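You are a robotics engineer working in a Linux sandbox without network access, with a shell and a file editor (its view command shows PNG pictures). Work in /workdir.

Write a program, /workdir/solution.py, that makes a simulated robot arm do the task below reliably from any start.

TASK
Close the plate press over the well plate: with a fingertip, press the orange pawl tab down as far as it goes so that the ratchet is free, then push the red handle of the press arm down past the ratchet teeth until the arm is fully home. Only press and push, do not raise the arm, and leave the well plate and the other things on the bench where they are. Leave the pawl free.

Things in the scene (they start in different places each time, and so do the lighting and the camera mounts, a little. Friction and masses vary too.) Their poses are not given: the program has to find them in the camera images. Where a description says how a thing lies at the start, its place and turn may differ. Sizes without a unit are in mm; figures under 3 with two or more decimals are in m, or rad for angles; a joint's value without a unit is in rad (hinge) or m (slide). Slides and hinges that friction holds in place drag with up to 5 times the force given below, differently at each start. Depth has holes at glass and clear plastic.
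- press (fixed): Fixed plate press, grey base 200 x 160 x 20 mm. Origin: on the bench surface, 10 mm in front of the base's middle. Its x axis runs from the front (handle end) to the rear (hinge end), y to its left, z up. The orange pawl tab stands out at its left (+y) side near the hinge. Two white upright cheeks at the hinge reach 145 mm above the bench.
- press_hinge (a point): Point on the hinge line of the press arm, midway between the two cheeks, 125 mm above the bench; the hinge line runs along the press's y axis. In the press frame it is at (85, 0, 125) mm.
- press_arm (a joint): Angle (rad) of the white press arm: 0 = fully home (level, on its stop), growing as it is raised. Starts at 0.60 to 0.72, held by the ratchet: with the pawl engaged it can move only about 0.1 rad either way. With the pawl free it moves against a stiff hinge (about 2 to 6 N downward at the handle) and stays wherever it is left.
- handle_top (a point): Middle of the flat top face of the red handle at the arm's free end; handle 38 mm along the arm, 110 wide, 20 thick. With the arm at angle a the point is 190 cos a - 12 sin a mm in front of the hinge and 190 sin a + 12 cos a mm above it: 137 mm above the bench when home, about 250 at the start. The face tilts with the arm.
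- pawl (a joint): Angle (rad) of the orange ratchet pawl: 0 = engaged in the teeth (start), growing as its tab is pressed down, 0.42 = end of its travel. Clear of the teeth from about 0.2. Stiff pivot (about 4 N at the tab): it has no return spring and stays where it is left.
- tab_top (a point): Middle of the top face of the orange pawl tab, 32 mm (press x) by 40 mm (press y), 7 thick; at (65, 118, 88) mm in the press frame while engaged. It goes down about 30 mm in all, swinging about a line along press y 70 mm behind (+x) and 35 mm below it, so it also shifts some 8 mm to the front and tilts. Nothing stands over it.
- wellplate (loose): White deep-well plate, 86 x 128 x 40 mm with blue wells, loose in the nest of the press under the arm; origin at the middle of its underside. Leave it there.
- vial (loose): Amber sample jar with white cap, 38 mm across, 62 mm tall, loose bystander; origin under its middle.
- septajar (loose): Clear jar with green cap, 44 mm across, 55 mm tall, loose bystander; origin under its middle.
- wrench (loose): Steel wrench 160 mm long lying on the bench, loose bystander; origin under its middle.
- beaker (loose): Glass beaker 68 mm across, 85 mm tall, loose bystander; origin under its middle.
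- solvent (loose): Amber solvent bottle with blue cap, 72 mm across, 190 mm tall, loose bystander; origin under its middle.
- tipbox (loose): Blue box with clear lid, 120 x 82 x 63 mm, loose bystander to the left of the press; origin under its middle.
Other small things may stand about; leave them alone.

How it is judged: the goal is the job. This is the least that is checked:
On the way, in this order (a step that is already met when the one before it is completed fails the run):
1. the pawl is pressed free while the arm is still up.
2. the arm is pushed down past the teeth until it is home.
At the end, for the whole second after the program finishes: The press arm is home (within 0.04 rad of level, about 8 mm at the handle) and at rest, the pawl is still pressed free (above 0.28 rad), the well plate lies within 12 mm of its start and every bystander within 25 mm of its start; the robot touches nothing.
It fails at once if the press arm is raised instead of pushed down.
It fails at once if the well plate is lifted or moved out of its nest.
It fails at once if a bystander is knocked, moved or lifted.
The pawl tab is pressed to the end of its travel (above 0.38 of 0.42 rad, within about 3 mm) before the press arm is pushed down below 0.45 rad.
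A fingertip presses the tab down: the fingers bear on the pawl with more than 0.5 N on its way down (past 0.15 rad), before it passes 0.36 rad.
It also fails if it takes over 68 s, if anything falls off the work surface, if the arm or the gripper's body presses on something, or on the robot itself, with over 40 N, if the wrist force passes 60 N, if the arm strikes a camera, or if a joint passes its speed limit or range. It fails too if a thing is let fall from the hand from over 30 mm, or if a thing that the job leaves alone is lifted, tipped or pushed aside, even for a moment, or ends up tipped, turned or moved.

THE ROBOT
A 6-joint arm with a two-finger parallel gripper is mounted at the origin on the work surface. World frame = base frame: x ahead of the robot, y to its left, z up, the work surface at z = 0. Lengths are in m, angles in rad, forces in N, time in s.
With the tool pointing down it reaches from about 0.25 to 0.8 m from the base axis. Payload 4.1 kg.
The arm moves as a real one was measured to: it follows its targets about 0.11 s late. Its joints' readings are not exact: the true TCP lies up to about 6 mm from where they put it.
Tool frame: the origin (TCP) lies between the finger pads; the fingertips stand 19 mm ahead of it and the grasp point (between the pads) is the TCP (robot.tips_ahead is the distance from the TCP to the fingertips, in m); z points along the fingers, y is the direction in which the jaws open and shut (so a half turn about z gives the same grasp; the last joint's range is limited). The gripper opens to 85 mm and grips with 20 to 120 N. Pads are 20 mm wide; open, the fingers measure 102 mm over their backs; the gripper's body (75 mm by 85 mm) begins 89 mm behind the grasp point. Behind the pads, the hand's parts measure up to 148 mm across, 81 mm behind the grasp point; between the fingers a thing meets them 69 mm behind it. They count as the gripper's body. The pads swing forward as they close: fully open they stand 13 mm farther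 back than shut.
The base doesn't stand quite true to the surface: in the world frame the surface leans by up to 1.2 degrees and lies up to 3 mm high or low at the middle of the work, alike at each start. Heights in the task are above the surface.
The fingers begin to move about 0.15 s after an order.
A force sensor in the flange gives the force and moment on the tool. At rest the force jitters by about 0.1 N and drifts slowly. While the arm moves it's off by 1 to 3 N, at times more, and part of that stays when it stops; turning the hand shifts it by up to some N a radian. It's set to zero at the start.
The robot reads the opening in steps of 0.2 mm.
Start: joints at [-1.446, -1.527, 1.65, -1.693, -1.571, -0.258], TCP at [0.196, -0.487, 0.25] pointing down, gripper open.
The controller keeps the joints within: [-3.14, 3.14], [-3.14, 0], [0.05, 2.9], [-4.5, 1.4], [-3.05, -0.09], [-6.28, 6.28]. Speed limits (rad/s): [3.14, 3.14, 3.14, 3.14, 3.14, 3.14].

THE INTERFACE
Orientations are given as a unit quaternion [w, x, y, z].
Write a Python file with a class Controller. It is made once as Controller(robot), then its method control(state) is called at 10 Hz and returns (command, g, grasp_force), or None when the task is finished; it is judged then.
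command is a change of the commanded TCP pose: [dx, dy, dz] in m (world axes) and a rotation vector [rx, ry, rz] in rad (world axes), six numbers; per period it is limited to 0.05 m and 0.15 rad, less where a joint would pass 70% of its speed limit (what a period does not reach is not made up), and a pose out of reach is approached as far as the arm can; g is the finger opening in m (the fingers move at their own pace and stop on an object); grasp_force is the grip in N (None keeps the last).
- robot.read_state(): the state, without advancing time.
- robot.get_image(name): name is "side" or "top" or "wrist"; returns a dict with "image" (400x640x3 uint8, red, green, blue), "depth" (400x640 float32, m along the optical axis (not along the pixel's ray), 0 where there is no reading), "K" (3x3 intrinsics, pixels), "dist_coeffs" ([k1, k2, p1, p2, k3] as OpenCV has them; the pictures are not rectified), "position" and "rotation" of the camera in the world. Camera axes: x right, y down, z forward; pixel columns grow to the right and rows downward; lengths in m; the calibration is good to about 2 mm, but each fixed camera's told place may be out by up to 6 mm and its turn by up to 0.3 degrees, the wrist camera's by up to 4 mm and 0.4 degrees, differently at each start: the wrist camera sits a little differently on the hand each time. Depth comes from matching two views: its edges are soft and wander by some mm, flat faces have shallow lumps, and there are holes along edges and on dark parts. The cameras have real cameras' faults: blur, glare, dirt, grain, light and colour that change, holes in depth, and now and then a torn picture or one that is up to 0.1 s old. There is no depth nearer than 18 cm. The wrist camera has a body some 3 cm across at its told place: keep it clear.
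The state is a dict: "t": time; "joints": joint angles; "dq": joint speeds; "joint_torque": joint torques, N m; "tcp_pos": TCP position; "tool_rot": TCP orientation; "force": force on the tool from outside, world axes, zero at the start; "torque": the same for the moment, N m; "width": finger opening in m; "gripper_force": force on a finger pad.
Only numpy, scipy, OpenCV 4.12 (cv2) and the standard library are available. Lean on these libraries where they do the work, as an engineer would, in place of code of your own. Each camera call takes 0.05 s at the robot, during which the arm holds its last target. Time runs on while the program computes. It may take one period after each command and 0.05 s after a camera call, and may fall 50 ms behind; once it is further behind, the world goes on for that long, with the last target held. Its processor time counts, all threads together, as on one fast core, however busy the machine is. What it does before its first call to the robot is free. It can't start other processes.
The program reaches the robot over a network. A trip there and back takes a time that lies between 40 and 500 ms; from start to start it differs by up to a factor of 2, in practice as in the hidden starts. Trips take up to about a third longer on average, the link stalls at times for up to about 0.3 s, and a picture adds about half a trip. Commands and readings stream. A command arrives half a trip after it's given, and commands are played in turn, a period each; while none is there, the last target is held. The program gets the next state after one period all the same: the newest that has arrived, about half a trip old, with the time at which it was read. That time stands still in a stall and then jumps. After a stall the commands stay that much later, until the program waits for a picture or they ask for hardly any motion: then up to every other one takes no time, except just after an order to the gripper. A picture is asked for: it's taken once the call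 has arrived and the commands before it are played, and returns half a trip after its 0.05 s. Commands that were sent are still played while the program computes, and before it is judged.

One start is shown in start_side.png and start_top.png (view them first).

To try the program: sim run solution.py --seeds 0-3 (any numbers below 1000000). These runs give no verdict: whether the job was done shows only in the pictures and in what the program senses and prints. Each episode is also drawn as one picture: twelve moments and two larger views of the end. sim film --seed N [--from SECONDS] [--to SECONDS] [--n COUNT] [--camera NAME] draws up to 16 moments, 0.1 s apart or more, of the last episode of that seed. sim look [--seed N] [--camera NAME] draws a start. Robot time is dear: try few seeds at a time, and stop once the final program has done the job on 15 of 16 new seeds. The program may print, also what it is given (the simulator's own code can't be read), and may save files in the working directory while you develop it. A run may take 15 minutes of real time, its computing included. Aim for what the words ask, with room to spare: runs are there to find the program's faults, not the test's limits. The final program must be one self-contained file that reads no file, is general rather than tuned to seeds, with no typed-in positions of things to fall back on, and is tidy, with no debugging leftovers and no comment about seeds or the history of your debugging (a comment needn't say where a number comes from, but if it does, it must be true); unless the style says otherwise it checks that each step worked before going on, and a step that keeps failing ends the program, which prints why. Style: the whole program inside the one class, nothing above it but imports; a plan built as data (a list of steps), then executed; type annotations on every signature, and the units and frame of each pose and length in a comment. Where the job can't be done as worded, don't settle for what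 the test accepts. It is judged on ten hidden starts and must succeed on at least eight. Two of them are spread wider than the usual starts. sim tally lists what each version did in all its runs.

View /workdir/start_side.png

View /workdir/start_top.png

```bash
cd /workdir; ls -la; sim --help; python3 --version; nproc
```

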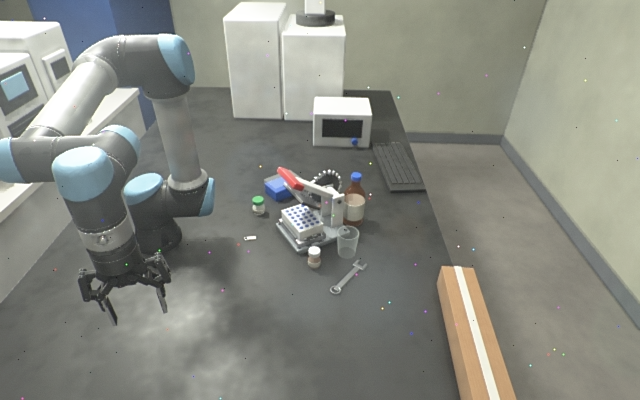

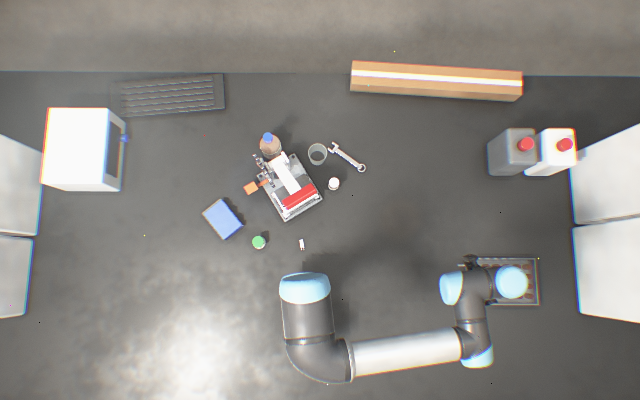

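```text
total 612
drwxr-xr-x  3 agent agent   4096 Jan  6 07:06 .
drwxr-xr-x 23 root  root    4096 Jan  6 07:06 ..
drwxr-xr-x  2 agent agent   4096 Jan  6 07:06 pics
-rw-r--r--  1 agent agent 309783 Jan  1  1970 start_side.png
-rw-r--r--  1 agent agent 301538 Jan  1  1970 start_top.png
usage: sim [-h] {run,look,film,tally} ...

positional arguments:
  {run,look,film,tally}

options:
  -h, --help            show this help message and exit
Python 3.13.15
4
```

```bash
cd /workdir; sim run --help; sim look --help; sim film --help; sim tally --help; ls pics; python3 -c "import matplotlib; print(matplotlib.__version__)"; pip list 2>/dev/null
```

```bash
cd /workdir; python3 -c "
import cv2
a=cv2.imread('start_side.png')[150:290,230:400];b=cv2.imread('start_top.png')[115:255,195:365]
cv2.imwrite('z.png',cv2.resize(cv2.hconcat([a,b]),None,fx=5,fy=5,interpolation=cv2.INTER_CUBIC))"
```

View /workdir/z.png

```text
usage: sim run [-h] [--seeds SEEDS] [--film] program

positional arguments:
  program

options:
  -h, --help     show this help message and exit
  --seeds SEEDS
  --film
usage: sim look [-h] [--seed SEED] [--camera CAMERA]

options:
  -h, --help       show this help message and exit
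  --seed SEED
  --camera CAMERA
usage: sim film [-h] [--seed SEED] [--from START] [--to STOP] [--n N]
                [--camera CAMERA]

options:
  -h, --help       show this help message and exit
  --seed SEED
  --from START
  --to STOP
  --n N
  --camera CAMERA
usage: sim tally [-h] [program]

positional arguments:
  program

options:
  -h, --help  show this help message and exit
Traceback (most recent call last):
  File "<string>", line 1, in <module>
    import matplotlib; print(matplotlib.__version__)
    ^^^^^^^^^^^^^^^^^
ModuleNotFoundError: No module named 'matplotlib'
```

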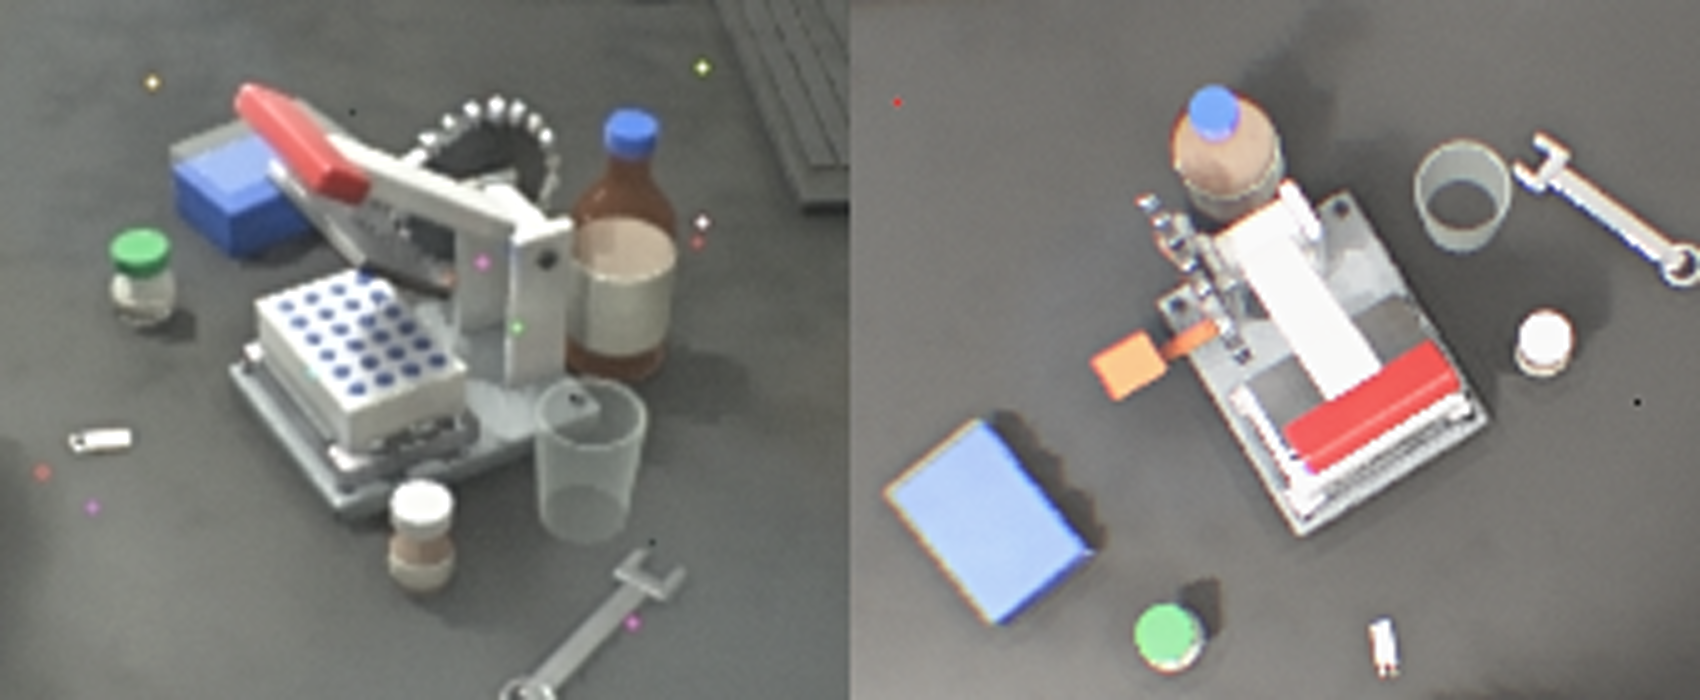

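```bash
cd /workdir; for s in 1 2 3 4 5 6; do sim look --seed $s --camera top; done; sim look --seed 1 --camera wrist; ls pics
cat > probe.py <<'E'
import numpy as np, pickle, time
class Controller:
    def __init__(s, robot): s.r=robot
    def control(s, st):
        print(st, s.r.tips_ahead, [a for a in dir(s.r) if a[0]!='_'])
        d={n:s.r.get_image(n) for n in ('top','side','wrist')}
        for n in d: print(n,{k:v for k,v in d[n].items() if k not in('image','depth')})
        d['st']=st
        pickle.dump(d,open('data/p%d.pkl'%(time.time()*1000),'wb'))
        return None
E
mkdir -p data; sim run probe.py --seeds 0; ls data
```

```text
picture: /workdir/pics/look_1.png
picture: /workdir/pics/look_2.png
picture: /workdir/pics/look_3.png
picture: /workdir/pics/look_4.png
picture: /workdir/pics/look_5.png
picture: /workdir/pics/look_6.png
picture: /workdir/pics/look_7.png
look_1.png
look_2.png
look_3.png
look_4.png
look_5.png
look_6.png
look_7.png
seed 0: ran (1.94 s)
  peaks (forces smoothed over 0.04 s; joint_speed as a share of its limit): {'wrist_N': 0.03, 'joint_speed': 0.0}
  printed:
    {'t': 0.0, 'joints': array([-1.44612 , -1.527108,  1.649652, -1.693188, -1.5708  , -0.258168]), 'dq': array([ 6.78568527e-04, -3.37717447e-04, -1.43821094e-03, -6.94150742e-04,
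           -1.30663307e-03, -9.93795589e-05]), 'joint_torque': array([ 1.66692704e-01, -2.45867400e+01, -2.29827556e+01, -2.56749048e+00,
           -8.42325933e-04,  1.59901211e-02]), 'tcp_pos': array([ 0.19607796, -0.48697479,  0.25013613]), 'tool_rot': array([-5.61185423e-05,  8.28722023e-01, -5.59660435e-01, -5.15261625e-05]), 'force': array([0., 0., 0.]), 'torque': array([-4.37021366e-05, -6.14903024e-04,  3.71961234e-04]), 'gripper_force': 0.0, 'width': 0.085425} 0.019 ['PlanningError', 'get_image', 'read_state', 'tips_ahead']
    top {'K': array([[489.59,   0.  , 316.41],
           [  0.  , 489.59, 177.19],
           [  0.  ,   0.  ,   1.  ]]), 'dist_coeffs': array([0., 0., 0., 0., 0.]), 'position': array([ 0.22215552, -0.04679509,  1.748985  ]), 'rotation': array([ 0.06614448, -0.70140863,  0.70676853, -0.06425803])}
    side {'K': array([[393.66,   0.  , 311.07],
           [  0.  , 392.64, 201.75],
           [  0.  ,   0.  ,   1.  ]]), 'dist_coeffs': array([-0.05142,  0.05377, -0.00019,  0.00067, -0.01749]), 'position': array([ 0.53764555, -0.96749701,  0.8232004 ]), 'rotation': array([-0.45748697,  0.88917322,  0.00739716, -0.00468365])}
    wrist {'K': array([[407.60555556,   0.        , 325.38333333],
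           [  0.        , 407.60555556, 196.8       ],
           [  0.        ,   0.        ,   1.        ]]), 'dist_coeffs': array([0., 0., 0., 0., 0.]), 'position': array([ 0.22150103, -0.55619428,  0.41922994]), 'rotation': array([-0.02357646, -0.18861338,  0.97385561,  0.1243961 ])}
1 run
p1799219208094.pkl
```

```bash
cd /workdir; python3 -c "
import cv2
I=[cv2.resize(cv2.imread('pics/look_%d.png'%i),(640,400)) for i in range(1,7)]
print(cv2.imread('pics/look_1.png').shape)
cv2.imwrite('z.png',cv2.vconcat([cv2.hconcat(I[:3]),cv2.hconcat(I[3:])]))"
```

View /workdir/z.png

View /workdir/pics/look_7.png

```text
(400, 640, 3)
```

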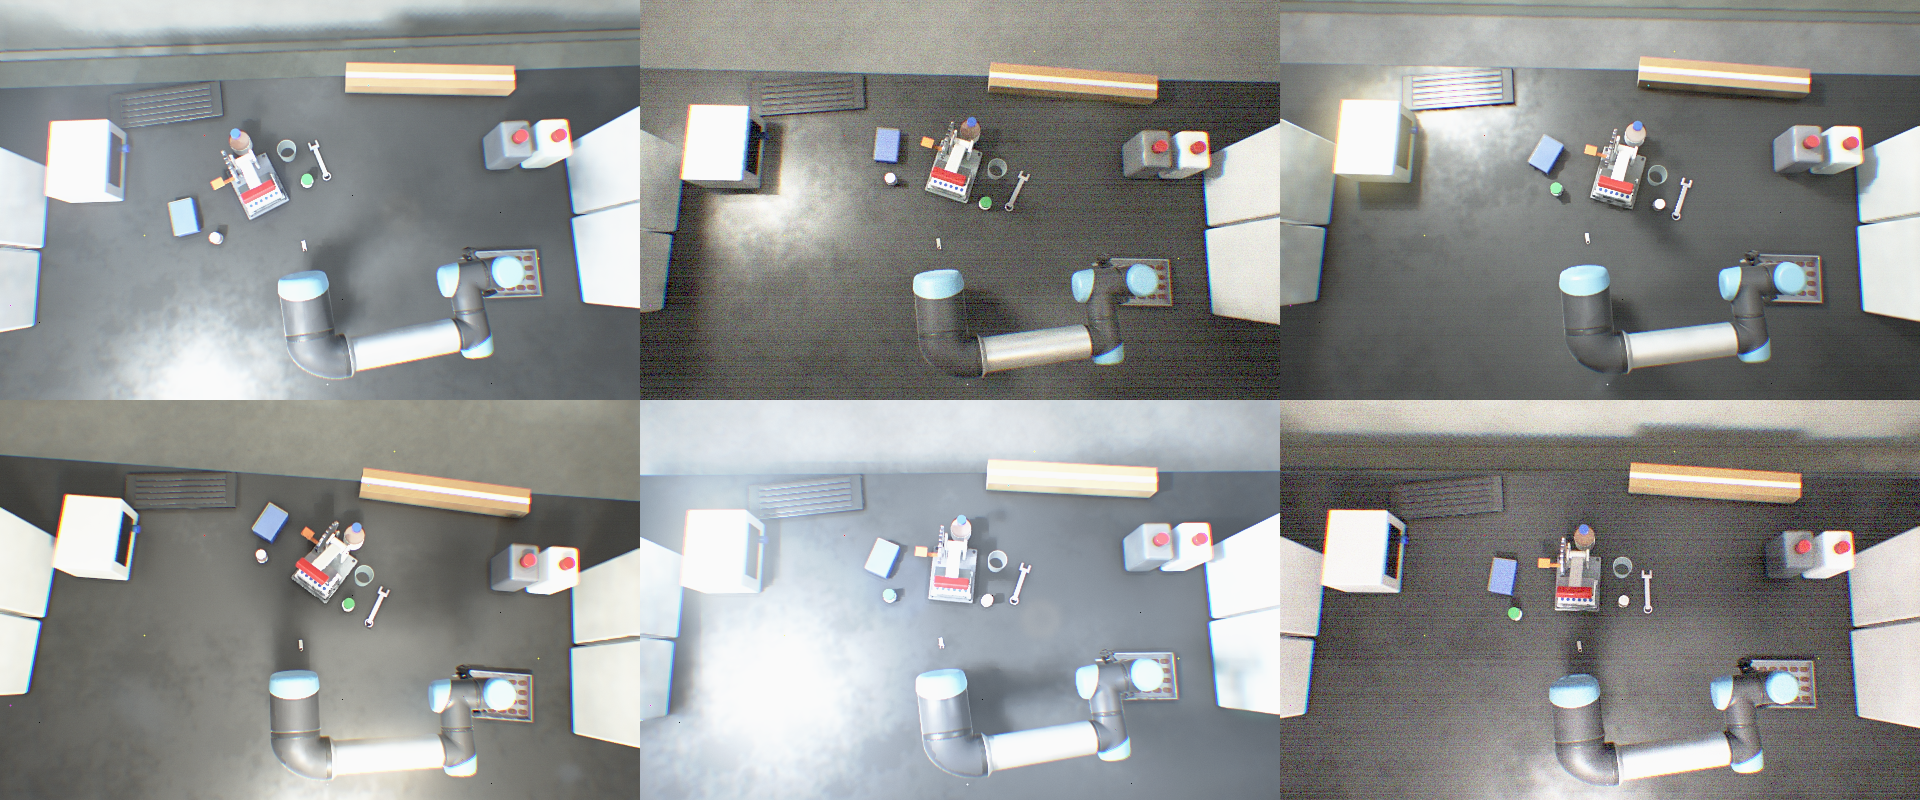

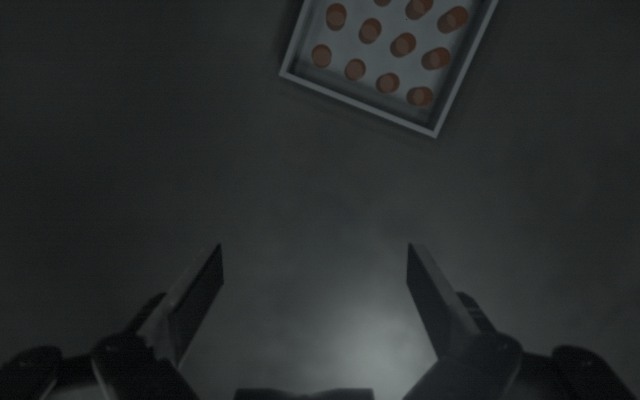

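```bash
cd /workdir; cat > u.py <<'E'
import numpy as np,cv2,pickle,glob
from scipy.spatial.transform import Rotation as Rot
np.set_printoptions(precision=4,suppress=True,linewidth=160)
def R(q): return Rot.from_quat(np.roll(q,-1)).as_matrix()
def cloud(v):
    h,w=v['depth'].shape
    uv=np.dstack(np.meshgrid(np.arange(w),np.arange(h))).reshape(-1,1,2).astype(np.float32)
    n=cv2.undistortPoints(uv,v['K'],v['dist_coeffs']).reshape(h,w,2)
    p=np.dstack([n,np.ones((h,w))])*v['depth'][...,None]
    return p@R(v['rotation']).T+v['position']
def hm(v,lo=-.02,hi=.3):
    z=cloud(v)[...,2]; c=cv2.applyColorMap(np.uint8(np.clip((z-lo)/(hi-lo),0,1)*255),cv2.COLORMAP_TURBO); c[v['depth']==0]=0; return c
E
python3 -c "
from u import *
d=pickle.load(open(glob.glob('data/p*')[0],'rb'))
st=d['st'];T=R(st['tool_rot']);w=d['wrist']
print(T);print(T.T@(w['position']-st['tcp_pos']));print(T.T@R(w['rotation']))
cv2.imwrite('z.png',cv2.vconcat([cv2.hconcat([d[n]['image'][...,::-1] for n in('top','side','wrist')]),cv2.hconcat([hm(d[n]) for n in('top','side','wrist')])]))
"
```

View /workdir/z.png

```text
[[ 0.3736 -0.9276 -0.    ]
 [-0.9276 -0.3736  0.0002]
 [-0.0001 -0.     -1.    ]]
[ 0.0737  0.0023 -0.1691]
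[[-0.0004 -0.968  -0.251 ]
 [ 1.     -0.0001 -0.001 ]
 [ 0.001  -0.251   0.968 ]]
```

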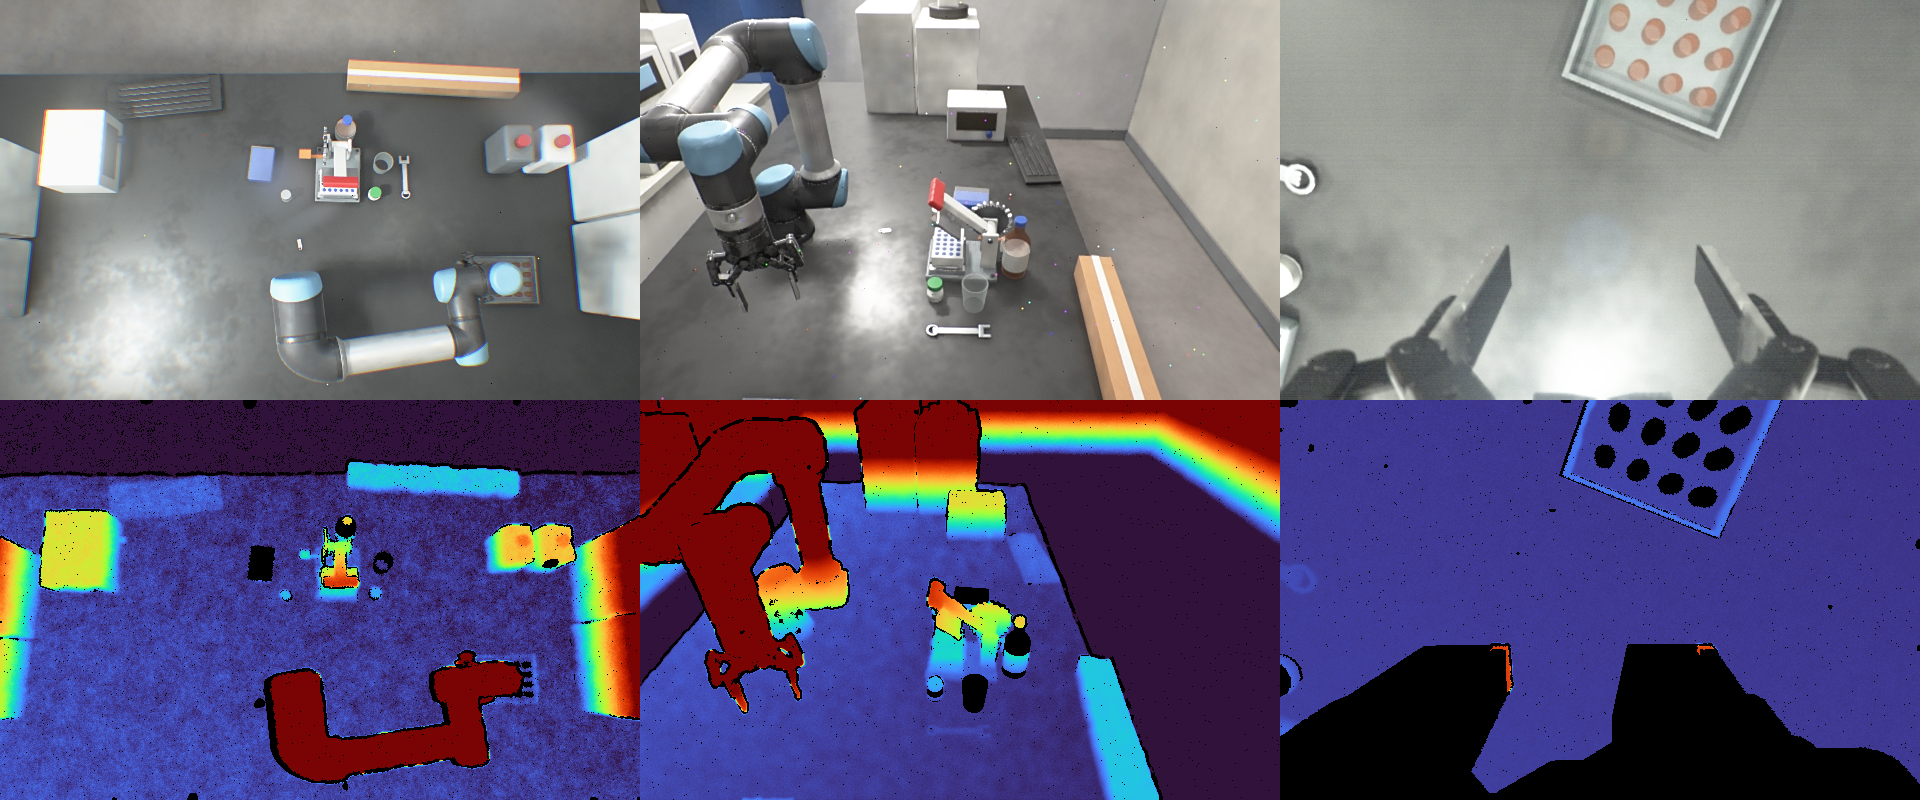

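```bash
cd /workdir; python3 -c "
from u import *
P={1:[(220,183),(260,192),(240,143)],2:[(287,143),(312,175),(330,130)],3:[(310,150),(335,183),(355,135)],4:[(307,132),(312,170),(355,135)],5:[(280,151),(312,183),(320,130)],6:[(264,163),(295,191),(303,137)]}
for i in P:
  im=cv2.GaussianBlur(cv2.imread('pics/look_%d.png'%i),(0,0),1);lab=cv2.cvtColor(np.float32(im)/255,cv2.COLOR_BGR2Lab)
  print(i,[ (im[y,x,::-1].tolist(),lab[y,x].round().tolist()) for x,y in P[i]],np.median(lab.reshape(-1,3),0))
"
cat > probe.py <<'E'
import numpy as np, pickle, time, cv2
from scipy.spatial.transform import Rotation as Rot
def R(q): return Rot.from_quat(np.roll(q,-1)).as_matrix()
def blobs(v,h0,h1):
    lab=cv2.cvtColor(np.float32(cv2.GaussianBlur(v['image'],(0,0),1))/255,cv2.COLOR_RGB2Lab)
    ab=lab[...,1:]-np.median(lab[...,1:].reshape(-1,2),0)
    c=np.hypot(ab[...,0],ab[...,1]);h=np.degrees(np.arctan2(ab[...,1],ab[...,0]))
    m=cv2.morphologyEx(np.uint8((c>22)&(h>h0)&(h<h1)),cv2.MORPH_OPEN,np.ones((5,5)))
    n,L,S,C=cv2.connectedComponentsWithStats(m);o=[]
    for i in range(1,n):
        d=v['depth'][L==i];d=d[d>0]
        if len(d)<5: continue
        d=np.median(d);p=R(v['rotation'])@(np.linalg.inv(v['K'])@[*C[i],1]*d)+v['position']
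        o.append((p,S[i,4]*(d/v['K'][0,0])**2))
    return o
class Controller:
    def __init__(s, robot): s.r=robot; s.g=s.run(); s.w=0.085
    def control(s, st):
        s.st=st
        c=next(s.g,None)
        return None if c is None else (c,s.w,60)
    def move(s,p,yaw,T):
        d=np.r_[p-s.p,0,0,yaw-s.yaw];n=int(T*10)
        for k in np.diff((1-np.cos(np.linspace(0,np.pi,n+1)))/2): yield d*k
        s.p=p;s.yaw=yaw
    def run(s):
        s.p=s.st['tcp_pos'];T=R(s.st['tool_rot']);s.yaw=np.arctan2(T[1,0],T[0,0])
        D={'top':[s.r.get_image('top') for _ in range(2)],'side':[s.r.get_image('side')]}
        v=D['top'][0]
        H=[p for p,a in blobs(v,0,48) if .2<p[2]<.3 and a>.002];B=[p for p,a in blobs(v,45,100) if .06<p[2]<.11 and a<.003]
        h,b=min(((h,b) for h in H for b in B),key=lambda q:abs(np.linalg.norm((q[0]-q[1])[:2])-.175))
        yaw=np.arctan2(*(b-h)[1::-1])-np.arctan2(118,128);print(h,b,yaw)
        M=Rot.from_euler('z',yaw).as_matrix();o=b-M@[.065,.118,.088];o[2]=0
        s.w=0
        yield from s.move(s.p+[0,0,.12],s.yaw,.8)
        for k,(p,T) in enumerate([([0,-.005,.42],3.),([.06,.118,.33],1.2)]):
            yield from s.move(o+M@p,yaw+np.pi/2,T)
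            for _ in range(8): yield np.zeros(6)
            print(s.st['t'],s.st['tcp_pos']-s.p,s.st['force'],s.st['joints'],s.st['width'])
            D['w%d'%k]=[s.r.get_image('wrist') for _ in range(2)];D['s%d'%k]=s.st
        pickle.dump(D,open('data/s%d.pkl'%(time.time()*1000),'wb'))
E
sim run probe.py --seeds 1,2,4,5 || sim run probe.py --seeds 1-5; ls data
```

```text
1 [([250, 236, 179], [93.0, -4.0, 29.0]), ([248, 153, 157], [73.0, 36.0, 13.0]), ([217, 187, 173], [78.0, 8.0, 11.0])] [59.4421 -1.5781 -2.25  ]
2 [([249, 215, 131], [87.0, 1.0, 45.0]), ([228, 86, 78], [56.0, 55.0, 34.0]), ([150, 126, 106], [54.0, 6.0, 15.0])] [47.8882 -0.7812  3.6719]
3 [([250, 222, 153], [89.0, 0.0, 37.0]), ([248, 109, 101], [63.0, 53.0, 31.0]), ([229, 219, 210], [88.0, 2.0, 6.0])] [50.3113 -1.25    0.8438]
4 [([245, 165, 109], [74.0, 24.0, 41.0]), ([237, 86, 82], [57.0, 58.0, 34.0]), ([239, 221, 204], [89.0, 3.0, 11.0])] [55.3711 -1.1094  3.2812]
5 [([250, 247, 222], [97.0, -3.0, 12.0]), ([247, 154, 162], [73.0, 36.0, 11.0]), ([238, 227, 228], [91.0, 4.0, 1.0])] [80.5542 -1.25   -5.2812]
6 [([249, 216, 136], [87.0, 1.0, 43.0]), ([200, 73, 59], [49.0, 50.0, 35.0]), ([204, 164, 143], [70.0, 12.0, 16.0])] [45.8496  0.7969  2.0156]
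seed 1: ran (9.69 s, 0.08 s of it while the program computed)
  peaks (forces smoothed over 0.04 s; joint_speed as a share of its limit): {'wrist_N': 1.15, 'joint_speed': 0.33}
  printed:
    [0.45968514 0.15793797 0.25270367] [0.52248583 0.32370279 0.08393352] 0.4638808337956838
    5.3333 [5.24942099e-06 1.69717942e-05 1.29292388e-05] [-3.75343164  5.5693664   0.29487603] [ 0.096048 -1.420572  1.092468 -1.242732 -1.570884 -1.827336] 0.0
    7.8333 [ 7.48432025e-06 -8.96292384e-06  1.37879874e-06] [-4.1559545  5.1919433  0.3363698] [ 0.333828 -1.32036   1.205856 -1.456272 -1.570884 -1.58952 ] 0.0
seed 2: ran (9.7 s, 0.08 s of it while the program computed)
  peaks (forces smoothed over 0.04 s; joint_speed as a share of its limit): {'wrist_N': 1.15, 'joint_speed': 0.21}
  printed:
    [ 0.50894037 -0.01377581  0.2591069 ] [0.6651124  0.06505284 0.07790983] -0.27732559163143894
    5.375 [-1.43172171e-05 -8.36375549e-06  2.29016814e-05] [-1.17638247  1.29407507 -0.12471911] [-0.299508 -1.3713    1.03332  -1.232796 -1.570884 -1.593   ] 0.0
    7.875 [-3.06869511e-06 -3.63552137e-05  2.58023657e-05] [-2.02681153  1.49653675 -0.10332866] [-0.103056 -1.176528  1.012116 -1.406376 -1.570932 -1.3965  ] 0.0
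seed 4: ran (9.29 s, 0.08 s of it while the program computed)
  peaks (forces smoothed over 0.04 s; joint_speed as a share of its limit): {'wrist_N': 1.32, 'joint_speed': 0.21}
  printed:
    [ 0.52254134 -0.00906041  0.24478229] [0.69593068 0.01968736 0.06709721] -0.580465830958949
    5.175 [-1.39049286e-05 -1.09962318e-05  2.51600657e-05] [4.81168835 0.64872983 0.19427677] [-0.317316 -1.355088  1.013256 -1.228932 -1.570884 -1.307592] 0.0
    7.5917 [ 2.90815561e-07 -6.48623582e-06  6.27635397e-06] [4.60089815 0.29153155 0.1751236 ] [-0.16242  -1.093944  0.891156 -1.367952 -1.570836 -1.152756] 0.0
seed 5: ran (9.91 s, 0.08 s of it while the program computed)
  peaks (forces smoothed over 0.04 s; joint_speed as a share of its limit): {'wrist_N': 1.15, 'joint_speed': 0.23}
  printed:
    [ 0.47686087 -0.02213638  0.24847015] [0.62077494 0.08336531 0.07750479] -0.11218078291925171
    5.4667 [-2.15467498e-05  2.99010751e-05 -3.31337632e-05] [ 0.30710496 -4.01277377  0.39983529] [-0.307272 -1.440948  1.116204 -1.24602  -1.570884 -1.765896] 0.0
    8.0083 [-7.64464662e-06  4.66646606e-06 -2.85178106e-06] [ 0.41792507 -3.89671193  0.16665823] [-0.081804 -1.28982   1.16658  -1.447572 -1.570908 -1.540368] 0.0
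seed 1 drawn, picture: /workdir/pics/film_5_1.png
seed 2 drawn, picture: /workdir/pics/film_5_2.png
seed 4 drawn, picture: /workdir/pics/film_5_4.png
seed 5 drawn, picture: /workdir/pics/film_5_5.png
4 run
p1799219208094.pkl
s1799219315094.pkl
s1799219315776.pkl
s1799219315839.pkl
s1799219315986.pkl
```

```bash
cd /workdir; python3 -c "
from u import *
rows=[]
for f in sorted(glob.glob('data/s*')):
  d=pickle.load(open(f,'rb'))
  rows.append(cv2.hconcat([cv2.resize(d['top'][0]['image'][100:250,200:440,::-1],(640,400)),d['w0'][0]['image'][...,::-1],hm(d['w0'][0]),d['w1'][0]['image'][...,::-1]]))
cv2.imwrite('z.png',cv2.resize(cv2.vconcat(rows),None,fx=.78,fy=.78,interpolation=cv2.INTER_AREA))
"
```

View /workdir/z.png

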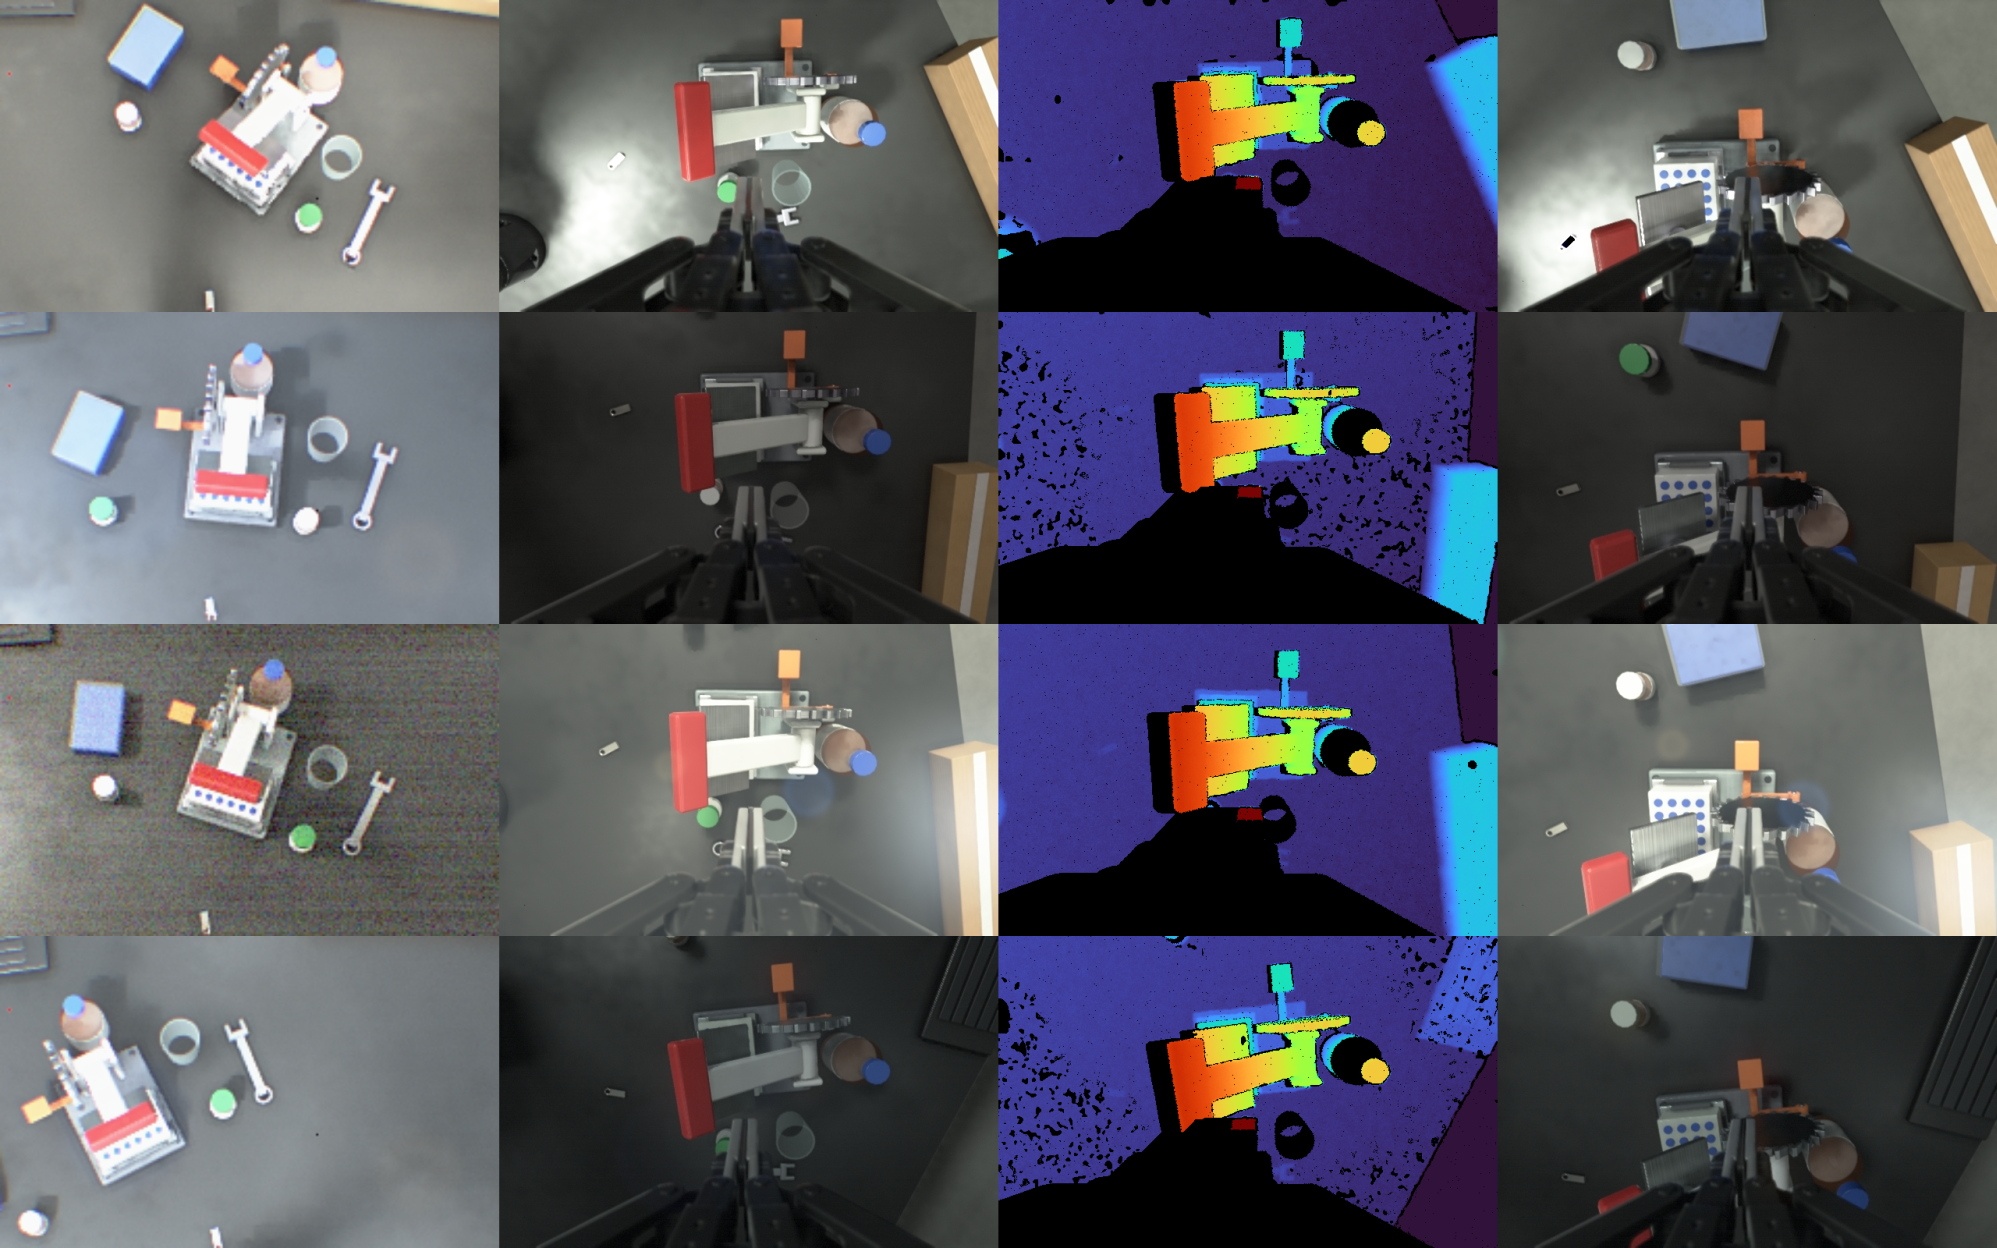

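```bash
cd /workdir; for s in $(seq 10 27); do sim look --seed $s --camera top >/dev/null; done; ls pics; python3 -c "
from u import *
import re
F=sorted(glob.glob('pics/look_*'),key=lambda f:int(re.findall(r'\d+',f)[0]));F=[f for f in F if 'look_7.' not in f]
I=[cv2.resize(cv2.imread(f)[90:250,170:430],None,fx=1.25,fy=1.25) for f in F]
cv2.imwrite('z.png',cv2.vconcat([cv2.hconcat(I[i:i+6]) for i in range(0,24,6)]))
print(cv2.imread('pics/look_5.png')[148:156,277:285,::-1].reshape(-1,3)[::5])
"
```

View /workdir/z.png

```text
film_5_1.png
film_5_2.png
film_5_4.png
film_5_5.png
look_1.png
look_10.png
look_11.png
look_12.png
look_13.png
look_14.png
look_15.png
look_16.png
look_17.png
look_18.png
look_19.png
look_2.png
look_20.png
look_21.png
look_22.png
look_23.png
look_24.png
look_25.png
look_3.png
look_4.png
look_5.png
look_6.png
look_7.png
look_8.png
look_9.png
[[250 250 220]
 [250 250 214]
 [250 248 223]
 [250 248 219]
 [250 247 222]
 [250 248 222]
 [250 247 220]
 [250 247 222]
 [250 249 224]
 [250 247 221]
 [250 249 223]
 [250 248 221]
 [250 250 225]]
```

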